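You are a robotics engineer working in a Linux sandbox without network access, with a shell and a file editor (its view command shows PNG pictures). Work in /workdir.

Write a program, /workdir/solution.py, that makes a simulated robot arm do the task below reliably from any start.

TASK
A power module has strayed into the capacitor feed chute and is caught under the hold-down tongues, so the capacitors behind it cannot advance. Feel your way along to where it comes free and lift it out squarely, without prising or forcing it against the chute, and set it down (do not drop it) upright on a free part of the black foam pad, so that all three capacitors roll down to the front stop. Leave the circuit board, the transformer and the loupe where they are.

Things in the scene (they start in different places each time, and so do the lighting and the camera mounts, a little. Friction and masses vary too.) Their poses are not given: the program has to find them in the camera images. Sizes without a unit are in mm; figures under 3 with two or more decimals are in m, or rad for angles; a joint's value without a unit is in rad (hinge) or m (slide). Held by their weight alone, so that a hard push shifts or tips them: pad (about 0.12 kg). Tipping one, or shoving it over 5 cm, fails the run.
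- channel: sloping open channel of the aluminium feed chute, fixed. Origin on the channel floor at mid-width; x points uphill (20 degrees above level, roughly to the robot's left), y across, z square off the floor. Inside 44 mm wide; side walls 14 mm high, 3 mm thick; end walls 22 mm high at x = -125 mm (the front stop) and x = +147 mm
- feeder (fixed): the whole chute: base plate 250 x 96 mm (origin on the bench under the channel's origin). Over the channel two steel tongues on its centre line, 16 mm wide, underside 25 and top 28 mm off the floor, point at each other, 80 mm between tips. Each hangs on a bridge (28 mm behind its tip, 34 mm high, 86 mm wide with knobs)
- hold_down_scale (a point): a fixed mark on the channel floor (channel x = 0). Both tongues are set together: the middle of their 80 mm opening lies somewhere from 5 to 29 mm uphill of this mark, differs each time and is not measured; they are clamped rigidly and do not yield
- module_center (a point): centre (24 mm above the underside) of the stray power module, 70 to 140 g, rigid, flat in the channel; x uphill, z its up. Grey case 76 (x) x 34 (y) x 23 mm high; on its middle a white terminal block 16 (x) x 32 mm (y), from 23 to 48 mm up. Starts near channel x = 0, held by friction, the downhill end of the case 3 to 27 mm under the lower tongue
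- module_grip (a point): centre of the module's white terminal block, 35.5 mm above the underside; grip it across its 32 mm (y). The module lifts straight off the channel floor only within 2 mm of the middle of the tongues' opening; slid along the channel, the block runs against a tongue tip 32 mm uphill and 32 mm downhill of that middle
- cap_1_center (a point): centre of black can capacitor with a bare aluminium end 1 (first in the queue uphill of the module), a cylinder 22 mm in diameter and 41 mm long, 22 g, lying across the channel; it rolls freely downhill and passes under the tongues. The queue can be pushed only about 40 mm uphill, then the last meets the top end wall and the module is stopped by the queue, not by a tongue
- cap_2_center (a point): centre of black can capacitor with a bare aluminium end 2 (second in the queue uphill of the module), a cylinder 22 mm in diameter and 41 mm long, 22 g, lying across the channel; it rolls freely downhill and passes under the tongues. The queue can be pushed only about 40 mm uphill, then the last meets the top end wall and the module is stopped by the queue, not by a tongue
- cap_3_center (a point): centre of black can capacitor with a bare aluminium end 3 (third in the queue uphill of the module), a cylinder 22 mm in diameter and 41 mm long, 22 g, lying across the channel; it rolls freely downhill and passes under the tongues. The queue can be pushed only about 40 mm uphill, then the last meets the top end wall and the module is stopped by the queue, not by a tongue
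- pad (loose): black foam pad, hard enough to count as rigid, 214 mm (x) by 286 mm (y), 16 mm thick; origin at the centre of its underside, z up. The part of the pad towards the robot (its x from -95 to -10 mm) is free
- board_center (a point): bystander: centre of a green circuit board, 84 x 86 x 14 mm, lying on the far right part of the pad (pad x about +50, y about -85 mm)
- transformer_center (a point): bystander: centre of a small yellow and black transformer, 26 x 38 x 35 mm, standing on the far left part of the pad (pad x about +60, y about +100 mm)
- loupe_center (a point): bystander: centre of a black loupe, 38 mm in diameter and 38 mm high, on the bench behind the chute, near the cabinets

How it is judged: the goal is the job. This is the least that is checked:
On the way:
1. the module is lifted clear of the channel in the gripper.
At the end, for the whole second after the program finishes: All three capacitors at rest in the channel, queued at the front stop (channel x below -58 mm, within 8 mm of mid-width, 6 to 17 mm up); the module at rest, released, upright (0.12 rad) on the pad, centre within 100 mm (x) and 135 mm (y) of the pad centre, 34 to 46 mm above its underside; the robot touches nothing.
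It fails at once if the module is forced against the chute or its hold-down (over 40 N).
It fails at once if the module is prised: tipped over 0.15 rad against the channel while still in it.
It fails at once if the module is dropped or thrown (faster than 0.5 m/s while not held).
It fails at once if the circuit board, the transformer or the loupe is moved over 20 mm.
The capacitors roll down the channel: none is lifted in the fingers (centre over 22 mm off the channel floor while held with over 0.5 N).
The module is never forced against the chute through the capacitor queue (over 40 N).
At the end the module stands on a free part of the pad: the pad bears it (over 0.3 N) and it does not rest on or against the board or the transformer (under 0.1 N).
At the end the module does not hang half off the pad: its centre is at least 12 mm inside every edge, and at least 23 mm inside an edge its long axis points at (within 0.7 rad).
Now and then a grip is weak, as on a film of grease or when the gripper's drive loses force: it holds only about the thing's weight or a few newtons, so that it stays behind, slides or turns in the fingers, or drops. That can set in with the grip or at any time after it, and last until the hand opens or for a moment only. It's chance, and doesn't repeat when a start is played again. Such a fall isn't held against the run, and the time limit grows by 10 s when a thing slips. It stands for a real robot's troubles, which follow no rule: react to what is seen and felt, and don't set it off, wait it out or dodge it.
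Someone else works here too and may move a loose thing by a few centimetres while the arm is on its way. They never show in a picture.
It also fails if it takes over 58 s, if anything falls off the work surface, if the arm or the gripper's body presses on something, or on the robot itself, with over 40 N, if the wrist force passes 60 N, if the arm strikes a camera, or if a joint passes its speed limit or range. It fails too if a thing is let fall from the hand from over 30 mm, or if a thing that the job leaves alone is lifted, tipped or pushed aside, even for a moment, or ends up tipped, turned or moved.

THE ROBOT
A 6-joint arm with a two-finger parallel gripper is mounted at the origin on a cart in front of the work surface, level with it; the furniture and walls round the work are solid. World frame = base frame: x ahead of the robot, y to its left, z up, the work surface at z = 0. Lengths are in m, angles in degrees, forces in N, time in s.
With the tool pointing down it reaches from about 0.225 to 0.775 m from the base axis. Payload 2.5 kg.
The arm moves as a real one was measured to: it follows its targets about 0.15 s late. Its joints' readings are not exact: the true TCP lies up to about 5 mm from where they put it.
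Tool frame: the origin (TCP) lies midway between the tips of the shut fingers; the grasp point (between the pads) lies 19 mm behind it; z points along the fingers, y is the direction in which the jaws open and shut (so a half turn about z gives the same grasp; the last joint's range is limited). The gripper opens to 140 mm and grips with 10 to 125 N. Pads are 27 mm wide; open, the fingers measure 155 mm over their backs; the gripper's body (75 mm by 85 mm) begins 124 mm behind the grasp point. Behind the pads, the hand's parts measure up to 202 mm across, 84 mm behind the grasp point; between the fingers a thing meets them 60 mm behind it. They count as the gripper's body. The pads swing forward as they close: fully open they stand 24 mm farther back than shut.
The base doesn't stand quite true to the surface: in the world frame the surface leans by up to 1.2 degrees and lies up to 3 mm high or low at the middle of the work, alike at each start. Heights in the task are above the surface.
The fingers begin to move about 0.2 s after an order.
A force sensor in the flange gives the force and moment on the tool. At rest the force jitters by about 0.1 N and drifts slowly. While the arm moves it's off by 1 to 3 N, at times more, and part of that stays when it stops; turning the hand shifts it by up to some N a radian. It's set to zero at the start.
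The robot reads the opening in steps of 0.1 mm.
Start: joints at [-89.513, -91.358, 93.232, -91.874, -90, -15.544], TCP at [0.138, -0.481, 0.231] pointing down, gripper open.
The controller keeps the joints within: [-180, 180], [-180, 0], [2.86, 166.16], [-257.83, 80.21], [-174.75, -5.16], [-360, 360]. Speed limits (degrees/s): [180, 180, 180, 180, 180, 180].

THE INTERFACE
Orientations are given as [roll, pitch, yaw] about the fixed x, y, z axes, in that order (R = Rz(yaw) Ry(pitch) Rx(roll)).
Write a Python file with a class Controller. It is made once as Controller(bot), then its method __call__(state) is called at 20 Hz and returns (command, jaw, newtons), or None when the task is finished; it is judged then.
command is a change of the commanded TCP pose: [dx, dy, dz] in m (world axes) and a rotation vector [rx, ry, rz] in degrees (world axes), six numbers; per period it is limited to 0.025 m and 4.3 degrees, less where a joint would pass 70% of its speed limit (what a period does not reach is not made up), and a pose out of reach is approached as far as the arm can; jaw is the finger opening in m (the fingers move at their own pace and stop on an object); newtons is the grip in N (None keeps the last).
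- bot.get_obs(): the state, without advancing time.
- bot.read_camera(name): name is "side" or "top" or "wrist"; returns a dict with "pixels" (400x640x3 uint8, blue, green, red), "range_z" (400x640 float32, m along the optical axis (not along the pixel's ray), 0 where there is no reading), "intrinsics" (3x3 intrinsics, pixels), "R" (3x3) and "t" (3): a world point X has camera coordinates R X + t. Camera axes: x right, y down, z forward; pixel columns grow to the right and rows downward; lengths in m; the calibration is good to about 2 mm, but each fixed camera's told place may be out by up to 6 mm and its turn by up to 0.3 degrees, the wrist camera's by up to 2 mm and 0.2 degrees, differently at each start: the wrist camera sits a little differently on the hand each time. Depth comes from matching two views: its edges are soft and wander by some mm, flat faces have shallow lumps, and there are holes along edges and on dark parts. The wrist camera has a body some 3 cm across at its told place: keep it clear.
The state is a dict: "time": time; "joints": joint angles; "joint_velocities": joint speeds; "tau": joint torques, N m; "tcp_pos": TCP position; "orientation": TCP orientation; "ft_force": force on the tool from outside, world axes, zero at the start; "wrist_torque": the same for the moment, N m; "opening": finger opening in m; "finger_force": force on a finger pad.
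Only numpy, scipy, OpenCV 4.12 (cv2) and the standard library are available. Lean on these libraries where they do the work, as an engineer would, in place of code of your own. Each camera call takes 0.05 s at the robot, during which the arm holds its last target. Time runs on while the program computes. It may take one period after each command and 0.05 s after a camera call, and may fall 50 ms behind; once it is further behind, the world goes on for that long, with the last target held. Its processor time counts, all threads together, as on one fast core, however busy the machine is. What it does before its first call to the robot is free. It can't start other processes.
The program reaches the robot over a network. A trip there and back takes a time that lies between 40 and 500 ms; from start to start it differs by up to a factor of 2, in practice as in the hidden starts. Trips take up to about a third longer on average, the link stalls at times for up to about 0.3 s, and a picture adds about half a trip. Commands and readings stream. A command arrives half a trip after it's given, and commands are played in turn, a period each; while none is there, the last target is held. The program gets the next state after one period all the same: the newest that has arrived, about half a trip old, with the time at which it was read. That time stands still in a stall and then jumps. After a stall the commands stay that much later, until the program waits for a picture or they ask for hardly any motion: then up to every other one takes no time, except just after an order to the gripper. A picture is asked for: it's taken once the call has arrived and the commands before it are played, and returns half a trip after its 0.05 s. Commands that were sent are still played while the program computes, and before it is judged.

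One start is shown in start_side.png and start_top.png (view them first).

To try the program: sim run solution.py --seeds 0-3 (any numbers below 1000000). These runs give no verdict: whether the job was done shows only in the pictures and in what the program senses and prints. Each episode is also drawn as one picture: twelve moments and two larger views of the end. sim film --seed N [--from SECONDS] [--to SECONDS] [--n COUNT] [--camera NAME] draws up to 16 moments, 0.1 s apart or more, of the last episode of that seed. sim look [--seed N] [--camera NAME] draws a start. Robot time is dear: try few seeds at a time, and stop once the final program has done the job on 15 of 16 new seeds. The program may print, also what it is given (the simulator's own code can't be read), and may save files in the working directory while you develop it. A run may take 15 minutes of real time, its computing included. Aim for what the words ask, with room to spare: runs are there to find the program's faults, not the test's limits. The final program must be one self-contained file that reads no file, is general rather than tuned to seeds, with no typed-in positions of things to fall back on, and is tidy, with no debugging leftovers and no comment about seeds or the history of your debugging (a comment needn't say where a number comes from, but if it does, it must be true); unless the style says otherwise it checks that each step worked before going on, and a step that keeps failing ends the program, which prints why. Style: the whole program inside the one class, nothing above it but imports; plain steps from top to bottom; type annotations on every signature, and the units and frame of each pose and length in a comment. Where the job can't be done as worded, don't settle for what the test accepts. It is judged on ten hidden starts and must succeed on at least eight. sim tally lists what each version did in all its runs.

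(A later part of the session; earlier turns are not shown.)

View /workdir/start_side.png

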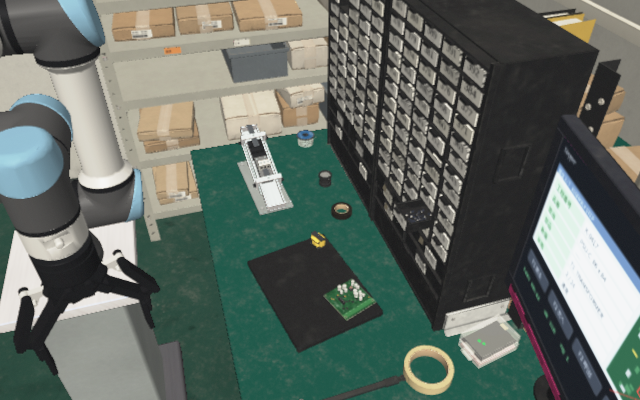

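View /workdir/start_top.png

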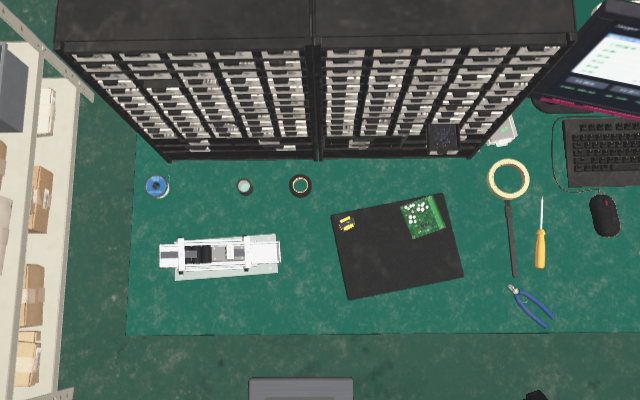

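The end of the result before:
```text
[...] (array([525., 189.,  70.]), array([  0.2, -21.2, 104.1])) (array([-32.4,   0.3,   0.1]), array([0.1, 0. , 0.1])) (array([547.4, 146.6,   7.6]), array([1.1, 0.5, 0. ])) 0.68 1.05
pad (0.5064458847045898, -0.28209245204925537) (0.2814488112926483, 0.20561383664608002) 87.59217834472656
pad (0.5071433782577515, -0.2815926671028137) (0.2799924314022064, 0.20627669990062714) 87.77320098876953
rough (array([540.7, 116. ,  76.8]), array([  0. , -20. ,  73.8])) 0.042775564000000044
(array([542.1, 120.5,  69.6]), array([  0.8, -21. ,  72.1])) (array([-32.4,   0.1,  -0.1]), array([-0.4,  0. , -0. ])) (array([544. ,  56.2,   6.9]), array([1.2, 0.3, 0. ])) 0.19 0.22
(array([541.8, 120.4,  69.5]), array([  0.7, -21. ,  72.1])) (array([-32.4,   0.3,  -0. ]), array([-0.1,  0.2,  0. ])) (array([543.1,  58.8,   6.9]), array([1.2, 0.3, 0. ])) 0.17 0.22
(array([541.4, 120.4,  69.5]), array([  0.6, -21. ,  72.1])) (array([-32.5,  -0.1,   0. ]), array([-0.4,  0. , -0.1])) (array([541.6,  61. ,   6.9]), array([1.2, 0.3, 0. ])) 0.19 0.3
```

```bash
cd /workdir; cat > wrap.txt <<'E'


import pickle as _pk, os as _os
_Base = Controller
class _Bot:
    def __init__(s, bot, c): s.b, s.c = bot, c
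    def get_obs(s): return s.b.get_obs()
    def read_camera(s, n):
        v = s.b.read_camera(n); s.c.views.append((n, s.c.state['time'], s.c.target.copy(), v)); return v
class Controller(_Base):
    def __init__(s, bot):
        s.views, s.log, s.tag = [], [], ''
        super().__init__(_Bot(bot, s))
    def __call__(s, st):
        try: out = super().__call__(st)
        except Exception:
            import traceback; print(traceback.format_exc()); out = None
        g, names = s.steps, []
        while g is not None and hasattr(g, 'gi_code'): names.append(g.gi_code.co_name); g = g.gi_yieldfrom
        s.log.append((st, s.target.copy(), s.jaw, s.tag + '/'.join(names[1:])))
        if out is None:
            name = 'd/run_%04d.pkl' % (abs(s.chute[1, 3]) * 1e6 % 1e4)
            print(name, _os.environ.get('OPENBLAS_NUM_THREADS'))
            _pk.dump(dict(log=s.log, views=s.views, chute=s.chute, pad=s.pad, bench=s.bench), open('/workdir/' + name, 'wb'))
        return out
E
cat > lg.py <<'E'
import pickle,sys,numpy as np
np.set_printoptions(precision=2,suppress=True,linewidth=200,floatmode='fixed')
d=pickle.load(open(sys.argv[1],'rb'));C=d['chute'];a,b,k=[float(x) for x in sys.argv[2:5]]
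for i,(s,T,j,tag) in enumerate(d['log']):
    if a<=s['time']<=b and i%k==0:
        print('%.2f'%s['time'],tag,((T[:3,3]-C[:3,3])@C[:3,:3]*1e3),((s['tcp_pos']-C[:3,3])@C[:3,:3]*1e3),'F',s['ft_force']@C[:3,:3],'M',s['wrist_torque']@C[:3,:3],'%.1f %.1f'%(s['opening']*1e3,s['finger_force']))
E
cat solution.py wrap.txt > dbg.py; sim run dbg.py --seeds 4-5
```

```text
seed 4: ran (27.89 s, 0.44 s of it while the program computed)
  peaks (forces smoothed over 0.04 s; joint_speed as a share of its limit): {'wrist_N': 33.98, 'joint_speed': 0.38}
  printed:
    mod (array([-32.1,   0. ,  -0. ]), array([-0.1,  0.1, -0.1]))
    pad (0.5270583033561707, -0.289218008518219) (0.2817043364048004, 0.20977088809013367) 82.1251449584961
    Done.
    d/run_0414.pkl 1
seed 5: ran (28.17 s, 0.41 s of it while the program computed)
  peaks (forces smoothed over 0.04 s; joint_speed as a share of its limit): {'wrist_N': 39.64, 'joint_speed': 0.38}
  printed:
    mod (array([-32.7,   0. ,  -0. ]), array([-0.2,  0. ,  0.1]))
    pad (0.49217259883880615, -0.2917802929878235) (0.2821764349937439, 0.20775999128818512) 78.94300079345703
    Done.
    d/run_2044.pkl 1
seed 4 drawn, picture: /workdir/pics/film_9_4.png
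seed 5 drawn, picture: /workdir/pics/film_9_5.png
2 run
```

```bash
cd /workdir; python3 lg.py d/run_0414.pkl 4.5 30 3; cat > vw.py <<'E'
import pickle,sys,numpy as np,cv2
ims=[]
for f in sys.argv[1:]:
  d=pickle.load(open(f,'rb'))
  for n,t,T,v in d['views']:
    if n=='wrist':
        im=v['pixels'].copy();cv2.putText(im,'%s %.1f'%(f[-8:-4],t),(5,20),0,.7,(0,255,255),2);ims.append(im)
while len(ims)%3: ims.append(ims[0]*0)
cv2.imwrite('d/a.png',np.vstack([np.hstack(ims[i:i+3]) for i in range(0,len(ims),3)]))
E
python3 vw.py d/run_0414.pkl
```

View /workdir/d/a.png

```text
4.61 move [-32.13   0.04  60.66] [-15.43   5.15  63.00] F [ 1.88  0.55 -0.79] M [ 0.01  0.60 -0.01] 60.0 0.0
4.76 move [-32.13   0.04  55.87] [-23.43   2.70  62.03] F [ 1.43  0.21 -0.36] M [-0.01  0.66  0.01] 60.0 0.0
4.89 move [-32.13   0.04  46.91] [-29.07   0.99  61.35] F [ 1.80  0.57 -1.35] M [-0.02  0.69  0.01] 60.0 0.0
5.06 move [-32.13   0.04  36.80] [-31.74   0.12  60.42] F [ 1.57  0.86 -1.18] M [-0.01  0.66 -0.00] 60.0 0.0
5.20 move [-32.13   0.04  28.95] [-32.04  -0.03  56.53] F [ 1.35  0.36 -0.31] M [-0.01  0.65 -0.01] 60.0 0.0
5.36 move [-32.13   0.04  26.00] [-32.12  -0.04  48.01] F [ 1.68  1.34 -1.08] M [0.00 0.65 0.02] 60.0 0.0
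5.51 settle [-32.13   0.04  26.00] [-32.13   0.01  38.38] F [ 1.13  0.53 -0.45] M [-0.01  0.66  0.00] 60.0 0.0
5.67 settle [-32.13   0.04  26.00] [-32.13   0.06  30.18] F [ 1.13  0.63 -0.83] M [0.01 0.66 0.01] 60.0 0.0
5.81 settle [-32.13   0.04  26.00] [-32.15   0.12  26.79] F [ 1.47  0.62 -1.02] M [-0.01  0.66  0.00] 60.0 0.0
5.93 closewait [-32.13   0.04  26.00] [-32.14   0.07  26.15] F [ 1.44  1.00 -0.57] M [-0.00  0.65 -0.00] 60.0 0.0
6.11 closewait [-32.13   0.04  26.00] [-32.13   0.05  26.01] F [ 1.15  0.87 -0.78] M [-0.00  0.66  0.01] 60.0 0.0
6.26 closewait [-32.13   0.04  26.00] [-32.13   0.04  26.00] F [ 1.20  0.62 -0.91] M [-0.02  0.65  0.01] 59.1 0.0
6.41 closewait [-32.13   0.04  26.00] [-32.09  -0.22  26.28] F [0.85 0.69 1.63] M [-0.00  0.70  0.01] 30.2 40.5
6.57 closewait [-32.13   0.04  26.00] [-32.12  -0.19  26.24] F [0.88 0.67 2.26] M [-0.04  0.72  0.01] 30.2 40.3
6.72 closewait [-32.13   0.04  26.00] [-32.11  -0.19  26.24] F [0.48 0.69 1.98] M [-0.04  0.73  0.00] 30.2 40.3
6.87 closewait [-32.13   0.04  26.00] [-32.12  -0.20  26.24] F [0.64 0.42 2.37] M [-0.04  0.72  0.00] 30.2 40.3
7.00 closewait [-32.13   0.04  26.00] [-32.12  -0.19  26.24] F [0.58 0.57 2.08] M [-0.04  0.73  0.01] 30.2 40.3
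7.16 closelook/settle [-32.13   0.04  26.00] [-32.11  -0.20  26.25] F [1.02 0.41 2.43] M [-0.04  0.72  0.02] 30.2 40.3
7.31 closelook/settle [-32.13   0.04  26.00] [-32.12  -0.20  26.24] F [0.77 0.38 2.39] M [-0.05  0.72  0.00] 30.2 40.3
7.46 closelook/settle [-32.13   0.04  26.00] [-32.11  -0.19  26.24] F [0.99 0.40 2.24] M [-0.04  0.72  0.01] 30.2 40.3
7.61 closelook/settle [-32.13   0.04  26.00] [-32.13  -0.20  26.24] F [0.99 0.58 2.23] M [-0.04  0.73 -0.00] 30.2 40.3
7.77 closelook/settle [-32.13   0.04  26.00] [-32.12  -0.20  26.24] F [0.85 0.60 2.33] M [-0.03  0.73  0.00] 30.2 40.3
7.90 closelook/settle [-32.13   0.04  26.00] [-32.12  -0.19  26.24] F [0.98 0.30 2.01] M [-0.04  0.72  0.00] 30.2 40.3
8.05 closelook/settle [-32.13   0.04  26.00] [-32.11  -0.19  26.24] F [0.88 0.18 2.00] M [-0.05  0.72  0.02] 30.2 40.3
8.21 closelook/settle [-32.13   0.04  26.00] [-32.12  -0.20  26.24] F [0.87 0.48 2.03] M [-0.04  0.73  0.01] 30.2 40.3
8.37 closelook/settle [-32.13   0.04  26.00] [-32.12  -0.20  26.24] F [0.95 0.21 2.02] M [-0.05  0.73 -0.00] 30.2 40.3
8.50 closelook/settle [-32.13   0.04  26.00] [-32.12  -0.20  26.24] F [0.88 0.49 2.14] M [-0.04  0.71  0.01] 30.2 40.3
8.90 upmove [-32.13   0.04  26.20] [-32.12  -0.20  26.24] F [0.85 0.40 2.18] M [-0.04  0.73  0.01] 30.2 40.3
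9.06 upmove [-32.13   0.04  26.75] [-32.12  -0.19  26.24] F [0.96 0.40 1.90] M [-0.09  0.72 -0.00] 30.2 40.3
9.20 upwait [-32.13   0.04  26.80] [-32.19  -0.08  26.31] F [ 1.24  0.61 -0.67] M [-0.09  0.73  0.01] 30.2 40.1
9.32 upwait [-32.13   0.04  26.80] [-32.19   0.11  26.47] F [ 0.93  0.73 -1.62] M [-0.00  0.75  0.01] 30.2 40.0
9.51 upwait [-32.13   0.04  26.80] [-32.18   0.12  26.68] F [ 0.99  0.88 -1.42] M [0.00 0.74 0.00] 30.2 40.0
9.64 feel [-32.28   0.04  26.80] [-32.18   0.13  26.70] F [ 0.86  0.81 -1.51] M [-0.02  0.74  0.01] 30.2 40.0
9.80 feel [-32.73   0.04  26.80] [-32.18   0.13  26.70] F [ 0.95  0.86 -1.70] M [-0.01  0.75  0.01] 30.2 40.0
9.93 feel [-33.18   0.04  26.80] [-32.21   0.12  26.71] F [ 1.79  0.73 -1.64] M [0.01 0.51 0.01] 30.2 40.0
10.10 feel [-33.63   0.04  26.80] [-32.32   0.13  26.72] F [ 4.17  0.67 -2.18] M [-0.01 -0.28 -0.00] 30.2 39.9
10.23 feelwait [-33.93   0.04  26.80] [-32.42   0.13  26.74] F [ 6.22  0.94 -2.44] M [-0.00 -0.99 -0.01] 30.2 39.9
10.40 feelwait [-33.93   0.04  26.80] [-32.55   0.13  26.75] F [ 8.99  1.06 -2.42] M [ 0.01 -1.86 -0.00] 30.2 39.9
10.56 feelwait [-33.93   0.04  26.80] [-32.61   0.13  26.76] F [10.04  0.64 -2.65] M [ 0.01 -2.39  0.00] 30.2 39.9
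10.71 feelwait [-33.93   0.04  26.80] [-32.63   0.13  26.77] F [10.46  0.92 -2.49] M [-0.02 -2.46 -0.02] 30.2 39.9
10.85 feellook/settle [-33.93   0.04  26.80] [-32.63   0.13  26.76] F [10.63  1.21 -2.78] M [-0.02 -2.46 -0.00] 30.2 39.9
11.01 feellook/settle [-33.93   0.04  26.80] [-32.63   0.13  26.77] F [10.47  1.25 -2.53] M [-0.01 -2.47 -0.01] 30.2 39.9
11.16 feellook/settle [-33.93   0.04  26.80] [-32.63   0.14  26.76] F [10.42  1.09 -2.47] M [-0.02 -2.46 -0.00] 30.2 39.9
11.29 feellook/settle [-33.93   0.04  26.80] [-32.63   0.13  26.76] F [10.68  1.13 -2.48] M [-0.02 -2.46 -0.00] 30.2 39.9
11.46 feellook/settle [-33.93   0.04  26.80] [-32.63   0.13  26.77] F [10.36  1.03 -2.46] M [-0.01 -2.46 -0.00] 30.2 39.9
11.60 feellook/settle [-33.93   0.04  26.80] [-32.63   0.13  26.77] F [10.36  0.99 -2.46] M [-0.01 -2.46 -0.01] 30.2 39.9
11.76 feellook/settle [-33.93   0.04  26.80] [-32.64   0.14  26.76] F [10.43  1.25 -2.33] M [-0.01 -2.47 -0.01] 30.2 39.9
11.91 feellook/settle [-33.93   0.04  26.80] [-32.63   0.13  26.77] F [10.51  1.14 -2.62] M [-0.01 -2.46 -0.00] 30.2 39.9
12.06 feellook/settle [-33.93   0.04  26.80] [-32.63   0.13  26.77] F [10.42  1.14 -2.73] M [-0.03 -2.47 -0.01] 30.2 39.9
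12.20 feellook/settle [-33.93   0.04  26.80] [-32.63   0.14  26.76] F [10.54  0.97 -2.44] M [-0.02 -2.45 -0.01] 30.2 39.9
12.30 slidemove [-33.84   0.04  26.80] [-32.64   0.13  26.76] F [10.38  0.98 -2.42] M [-0.01 -2.46 -0.01] 30.2 39.9
12.77 slidemove [-32.46   0.04  26.80] [-32.63   0.13  26.77] F [10.54  1.02 -2.46] M [-0.02 -2.46 -0.01] 30.2 39.9
12.93 slidemove [-29.57   0.04  26.80] [-32.51   0.17  26.74] F [ 9.60  1.44 -2.46] M [ 0.01 -2.15 -0.00] 30.2 39.9
13.07 slidemove [-25.45   0.04  26.80] [-32.17   0.17  26.70] F [ 2.51  0.97 -2.07] M [-0.00  0.31  0.01] 30.2 39.9
13.22 slidemove [-20.49   0.04  26.80] [-30.16   0.14  26.69] F [ 0.04  0.63 -1.80] M [-0.01  0.93  0.01] 30.2 40.0
13.38 slidemove [-15.19   0.04  26.80] [-26.33   0.11  26.70] F [ 0.71  1.07 -1.67] M [-0.00  0.92  0.01] 30.2 40.0
13.53 slidemove [-10.07   0.04  26.80] [-21.58   0.12  26.70] F [-0.10  0.99 -1.90] M [-0.00  0.95  0.02] 30.2 40.0
13.66 slidemove [-5.61  0.04 26.80] [-16.98   0.11  26.71] F [ 0.71  1.02 -1.92] M [-0.01  0.91  0.00] 30.2 40.0
13.80 slidemove [-2.27  0.04 26.80] [-12.11   0.11  26.70] F [ 0.13  0.34 -2.35] M [-0.03  0.93  0.02] 30.2 40.0
13.97 slidemove [-0.37  0.04 26.80] [-6.95  0.11 26.71] F [ 0.39  0.52 -2.30] M [-0.02  0.92  0.01] 30.2 40.0
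14.12 slidelook/settle [ 0.00  0.04 26.80] [-3.35  0.12 26.71] F [ 0.26  0.56 -2.11] M [-0.01  0.91  0.01] 30.2 40.0
14.28 slidelook/settle [ 0.00  0.04 26.80] [-1.02  0.12 26.70] F [ 0.69  0.85 -2.52] M [-0.01  0.91  0.01] 30.2 40.0
14.43 slidelook/settle [ 0.00  0.04 26.80] [-0.27  0.13 26.69] F [ 0.32  0.72 -2.03] M [-0.01  0.91 -0.00] 30.2 40.0
14.80 liftmove [ 0.00  0.04 27.07] [-0.13  0.12 26.70] F [ 0.50  0.40 -2.29] M [-0.02  0.92  0.00] 30.2 40.0
14.94 liftmove [ 0.00  0.04 27.83] [-0.14  0.12 26.71] F [ 0.18  0.68 -2.33] M [-0.02  0.93  0.02] 30.2 40.0
15.11 liftmove [ 0.00  0.04 28.91] [-0.15  0.11 26.98] F [ 0.04  0.54 -2.49] M [-0.02  0.90  0.01] 30.2 40.0
15.26 liftmove [ 0.00  0.04 30.07] [-0.13  0.14 27.65] F [ 0.10  0.13 -2.69] M [-0.03  0.91  0.00] 30.2 40.0
15.40 liftmove [ 0.00  0.04 31.07] [-0.12  0.13 28.60] F [ 0.16  0.75 -2.17] M [0.00 0.91 0.02] 30.2 40.0
15.56 liftmove [ 0.00  0.04 31.68] [-0.11  0.13 29.79] F [ 0.11  0.39 -2.34] M [-0.01  0.91  0.00] 30.2 40.0
15.71 liftmove [ 0.00  0.04 32.06] [-0.11  0.12 30.78] F [ 0.31  0.76 -2.00] M [-0.01  0.89  0.01] 30.2 40.0
15.86 liftmove [ 0.00  0.04 35.81] [-0.11  0.11 31.44] F [ 0.50  1.01 -1.49] M [0.00 0.89 0.00] 30.2 40.0
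15.98 liftmove [ 0.00  0.04 43.27] [-0.12  0.15 31.89] F [ 0.51  0.95 -2.57] M [0.01 0.86 0.02] 30.2 40.0
16.16 liftmove [ 0.00  0.04 52.80] [-0.12  0.15 35.36] F [ 0.37  1.25 -2.31] M [0.02 0.90 0.02] 30.2 40.0
16.30 liftmove [ 0.00  0.04 62.33] [-0.12  0.18 39.69] F [-0.27  1.00 -2.81] M [-0.00  0.87  0.01] 30.2 40.0
16.46 liftmove [ 0.00  0.04 69.79] [-0.09  0.12 48.27] F [ 0.83  0.55 -2.59] M [-0.03  0.80 -0.01] 30.2 40.0
16.61 liftmove [ 0.00  0.04 73.54] [-0.08  0.08 57.69] F [ 0.51 -0.06 -2.24] M [-0.01  0.78  0.00] 30.2 40.0
16.74 liftlook/settle [ 0.00  0.04 73.80] [-0.07  0.05 65.25] F [ 0.71  0.71 -2.71] M [-0.01  0.82  0.01] 30.2 40.6
16.90 liftlook/settle [ 0.00  0.04 73.80] [-0.05  0.03 71.35] F [ 0.38  1.19 -1.95] M [-0.00  0.80  0.01] 30.2 40.7
17.06 liftlook/settle [ 0.00  0.04 73.80] [-0.06  0.07 73.38] F [ 0.68  1.23 -2.47] M [-0.00  0.80  0.01] 30.2 40.8
17.66 carrymove [-2.07  0.15 73.55] [-0.07  0.12 73.70] F [ 1.09  1.04 -2.35] M [-0.00  0.79  0.01] 30.2 40.8
17.81 carrymove [-12.86   0.67  72.30] [-0.10  0.11 73.70] F [ 1.27  0.83 -2.02] M [0.00 0.79 0.02] 30.2 40.8
17.96 carrymove [-32.40   1.48  70.20] [-2.20  0.21 73.47] F [ 1.82  0.62 -2.32] M [-0.01  0.72 -0.00] 30.2 40.8
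18.11 carrymove [-59.77   2.30  67.84] [-11.44   0.62  72.41] F [ 2.66 -0.54 -1.86] M [-0.04  0.68 -0.00] 30.2 40.8
18.25 carrymove [-93.46   2.68  66.42] [-28.03   1.24  70.63] F [ 0.99  0.69 -2.46] M [-0.01  0.70  0.01] 30.2 40.8
18.41 carrymove [-131.38    2.09   67.75] [-54.96   1.95  68.28] F [ 1.26  1.32 -0.95] M [0.00 0.72 0.01] 30.2 40.8
18.56 carrymove [-171.01   -0.03   74.04] [-87.24   2.27  66.79] F [ 1.61  1.97 -1.89] M [0.01 0.73 0.00] 30.2 40.8
18.72 carrymove [-211.15   -3.36   83.83] [-126.22    1.71   67.88] F [ 1.59  0.97 -3.00] M [0.01 0.76 0.00] 30.2 40.8
18.87 carrymove [-250.96   -7.32   94.32] [-165.56   -0.23   73.38] F [ 0.82  0.75 -1.73] M [ 0.00  0.82 -0.01] 30.2 40.8
19.01 carrymove [-288.50  -11.79  105.10] [-202.23   -3.04   81.56] F [ 1.34 -0.09 -2.42] M [-0.02  0.67 -0.01] 30.2 40.7
19.17 carrymove [-321.95  -16.50  115.55] [-242.95   -6.91   92.01] F [ 1.00  0.26 -2.20] M [-0.02  0.53  0.00] 30.2 40.7
19.31 carrymove [-349.70  -21.00  124.93] [-278.56  -10.95  102.03] F [ 0.63  0.05 -1.58] M [-0.02  0.42  0.01] 30.2 40.7
19.47 carrymove [-370.47  -24.76  132.41] [-314.67  -15.75  113.10] F [ 1.06  0.52 -1.93] M [-0.03  0.29 -0.01] 30.2 40.7
19.59 carrymove [-383.32  -27.26  137.24] [-339.08  -19.46  121.17] F [ 0.93  0.57 -1.75] M [-0.02  0.21 -0.00] 30.2 40.7
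19.77 carrymove [-387.66  -28.14  138.91] [-365.52  -23.95  130.55] F [ 1.55  1.34 -1.60] M [-0.01  0.10 -0.01] 30.2 40.7
19.91 carrylook/settle [-387.66  -28.14  138.91] [-379.35  -26.47  135.60] F [ 1.08  0.69 -1.88] M [-0.03  0.07 -0.01] 30.2 40.7
20.07 carrylook/settle [-387.66  -28.14  138.91] [-386.18  -27.77  138.20] F [ 0.98  0.42 -1.53] M [-0.02  0.03 -0.01] 30.2 40.7
20.19 carrylook/settle [-387.66  -28.14  138.91] [-387.35  -28.00  138.67] F [ 1.64  0.92 -1.85] M [-0.01 -0.01 -0.01] 30.2 40.7
20.62 place [-388.07  -28.14  137.79] [-387.65  -28.07  138.80] F [ 1.46  0.30 -1.93] M [-0.02 -0.03 -0.01] 30.2 40.7
20.78 place [-388.48  -28.14  136.66] [-387.74  -28.08  138.61] F [ 1.51  0.54 -1.72] M [-0.01 -0.02 -0.00] 30.2 40.7
20.93 place [-388.89  -28.14  135.53] [-388.02  -28.07  137.80] F [ 1.41  0.76 -1.50] M [-0.01 -0.02  0.00] 30.2 40.7
21.07 place [-389.30  -28.13  134.40] [-388.36  -28.07  136.87] F [ 1.44  1.42 -1.21] M [ 0.01 -0.03 -0.01] 30.2 40.7
21.23 place [-389.71  -28.13  133.27] [-388.78  -28.06  135.71] F [ 1.32  0.74 -0.86] M [ 0.00 -0.01 -0.01] 30.2 40.7
21.38 place [-390.12  -28.13  132.15] [-389.21  -28.06  134.53] F [ 1.49  0.84 -1.26] M [ 0.01 -0.02 -0.01] 30.2 40.7
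21.52 place [-390.53  -28.13  131.02] [-389.59  -28.06  133.46] F [ 1.68  0.96 -1.33] M [ 0.01 -0.03 -0.01] 30.2 40.7
21.68 place [-390.94  -28.13  129.89] [-390.03  -28.06  132.27] F [ 2.44  0.96 -0.70] M [-0.01 -0.05 -0.01] 30.2 40.7
21.81 place [-391.35  -28.12  128.76] [-390.37  -28.05  131.33] F [ 1.88  0.67 -0.54] M [-0.00 -0.03 -0.01] 30.2 40.7
21.98 place [-391.76  -28.12  127.64] [-390.85  -28.05  130.01] F [ 1.89  0.64 -0.71] M [-0.02 -0.05 -0.01] 30.2 40.7
22.13 place [-392.17  -28.12  126.51] [-391.27  -28.05  128.88] F [ 1.49  0.68 -1.07] M [-0.01 -0.03 -0.01] 30.2 40.7
22.27 place [-392.58  -28.12  125.38] [-391.65  -28.05  127.83] F [ 1.84  0.42 -1.61] M [-0.02 -0.05  0.00] 30.2 40.7
22.43 place [-392.99  -28.12  124.25] [-392.08  -28.04  126.63] F [ 2.21  0.31 -1.44] M [-0.01 -0.03 -0.00] 30.2 40.7
22.58 place [-393.40  -28.11  123.12] [-392.49  -28.04  125.50] F [ 1.21  0.38 -1.09] M [-0.01 -0.02 -0.01] 30.2 40.7
22.73 place [-393.81  -28.11  122.00] [-392.90  -28.04  124.37] F [ 1.41  0.28 -1.11] M [-0.02 -0.02 -0.01] 30.2 40.7
22.85 place [-394.22  -28.11  120.87] [-393.22  -28.04  123.50] F [ 1.12  0.70 -1.71] M [-0.01 -0.01 -0.01] 30.2 40.7
23.00 place [-394.63  -28.11  119.74] [-393.63  -28.03  122.37] F [ 1.49  0.28 -1.55] M [-0.01 -0.02 -0.01] 30.2 40.7
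23.17 place [-395.04  -28.10  118.61] [-394.08  -28.03  121.11] F [ 1.26  0.80 -1.10] M [-0.01 -0.02 -0.00] 30.2 40.7
23.33 place [-395.45  -28.10  117.49] [-394.54  -28.03  119.86] F [ 1.17  0.60 -0.62] M [ 0.02  0.00 -0.00] 30.2 40.7
23.47 placewait [-395.72  -28.10  116.73] [-394.94  -28.06  118.92] F [2.93 2.67 4.88] M [ 0.58 -0.07 -0.21] 30.2 41.3
23.63 placewait [-395.72  -28.10  116.73] [-395.22  -28.55  118.76] F [11.99  7.54 19.91] M [ 2.26 -1.08 -0.83] 30.2 42.9
23.77 placewait [-395.72  -28.10  116.73] [-395.35  -28.82  118.69] F [15.65 10.44 27.37] M [ 3.13 -1.48 -1.15] 30.2 43.7
23.93 placewait [-395.72  -28.10  116.73] [-395.38  -28.89  118.70] F [16.25 10.80 28.75] M [ 3.29 -1.53 -1.21] 30.2 43.8
24.05 placewait [-395.72  -28.10  116.73] [-395.38  -28.88  118.69] F [16.50 11.08 28.54] M [ 3.32 -1.54 -1.22] 30.2 43.8
24.23 placewait [-395.72  -28.10  116.73] [-395.39  -28.89  118.69] F [16.49 11.07 28.90] M [ 3.30 -1.54 -1.22] 30.2 43.8
24.38 placewait [-395.72  -28.10  116.73] [-395.39  -28.89  118.69] F [16.31 10.95 28.88] M [ 3.32 -1.55 -1.22] 30.2 43.8
24.53 placewait [-395.72  -28.10  116.73] [-395.65  -28.15  116.95] F [ 1.33  0.70 -0.51] M [-0.01 -0.02 -0.00] 56.7 0.0
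24.68 placewait [-395.72  -28.10  116.73] [-395.71  -28.10  116.75] F [ 1.79  0.28 -0.50] M [-0.00 -0.02 -0.01] 60.0 0.0
24.83 placewait [-395.72  -28.10  116.73] [-395.72  -28.10  116.73] F [ 1.70  0.46 -0.59] M [-0.01 -0.02 -0.01] 60.0 0.0
24.98 placemove [-394.23  -28.11  120.83] [-395.72  -28.10  116.73] F [ 1.65  0.28 -0.56] M [-0.02 -0.02 -0.00] 60.0 0.0
25.12 placemove [-390.09  -28.13  132.23] [-395.66  -28.05  116.83] F [ 1.55  0.14 -0.71] M [-0.02 -0.02 -0.01] 60.0 0.0
25.28 placemove [-384.20  -28.16  148.45] [-394.36  -27.99  120.38] F [ 1.55  0.78 -1.72] M [-0.00 -0.01 -0.00] 60.0 0.0
25.43 placemove [-377.84  -28.20  165.94] [-390.77  -28.05  130.32] F [ 1.28  0.18 -1.34] M [-0.02 -0.02 -0.01] 60.0 0.0
25.57 placemove [-372.40  -28.22  180.91] [-385.68  -28.19  144.43] F [ 1.02  0.28 -1.38] M [-0.00 -0.02 -0.00] 60.0 0.0
25.73 placemove [-369.06  -28.24  190.08] [-379.22  -28.32  162.33] F [ 1.08  1.12 -0.72] M [-0.02 -0.01 -0.01] 60.0 0.0
25.88 placelook/settle [-368.40  -28.24  191.92] [-373.70  -28.39  177.56] F [ 1.47  0.58 -0.75] M [-0.00 -0.03  0.00] 60.0 0.0
25.98 placelook/settle [-368.40  -28.24  191.92] [-370.97  -28.40  185.07] F [ 1.91  0.85 -0.29] M [-0.02 -0.02 -0.00] 60.0 0.0
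26.18 placelook/settle [-368.40  -28.24  191.92] [-368.70  -28.33  191.21] F [ 1.64  0.10 -0.54] M [-0.03 -0.02 -0.02] 60.0 0.0
```

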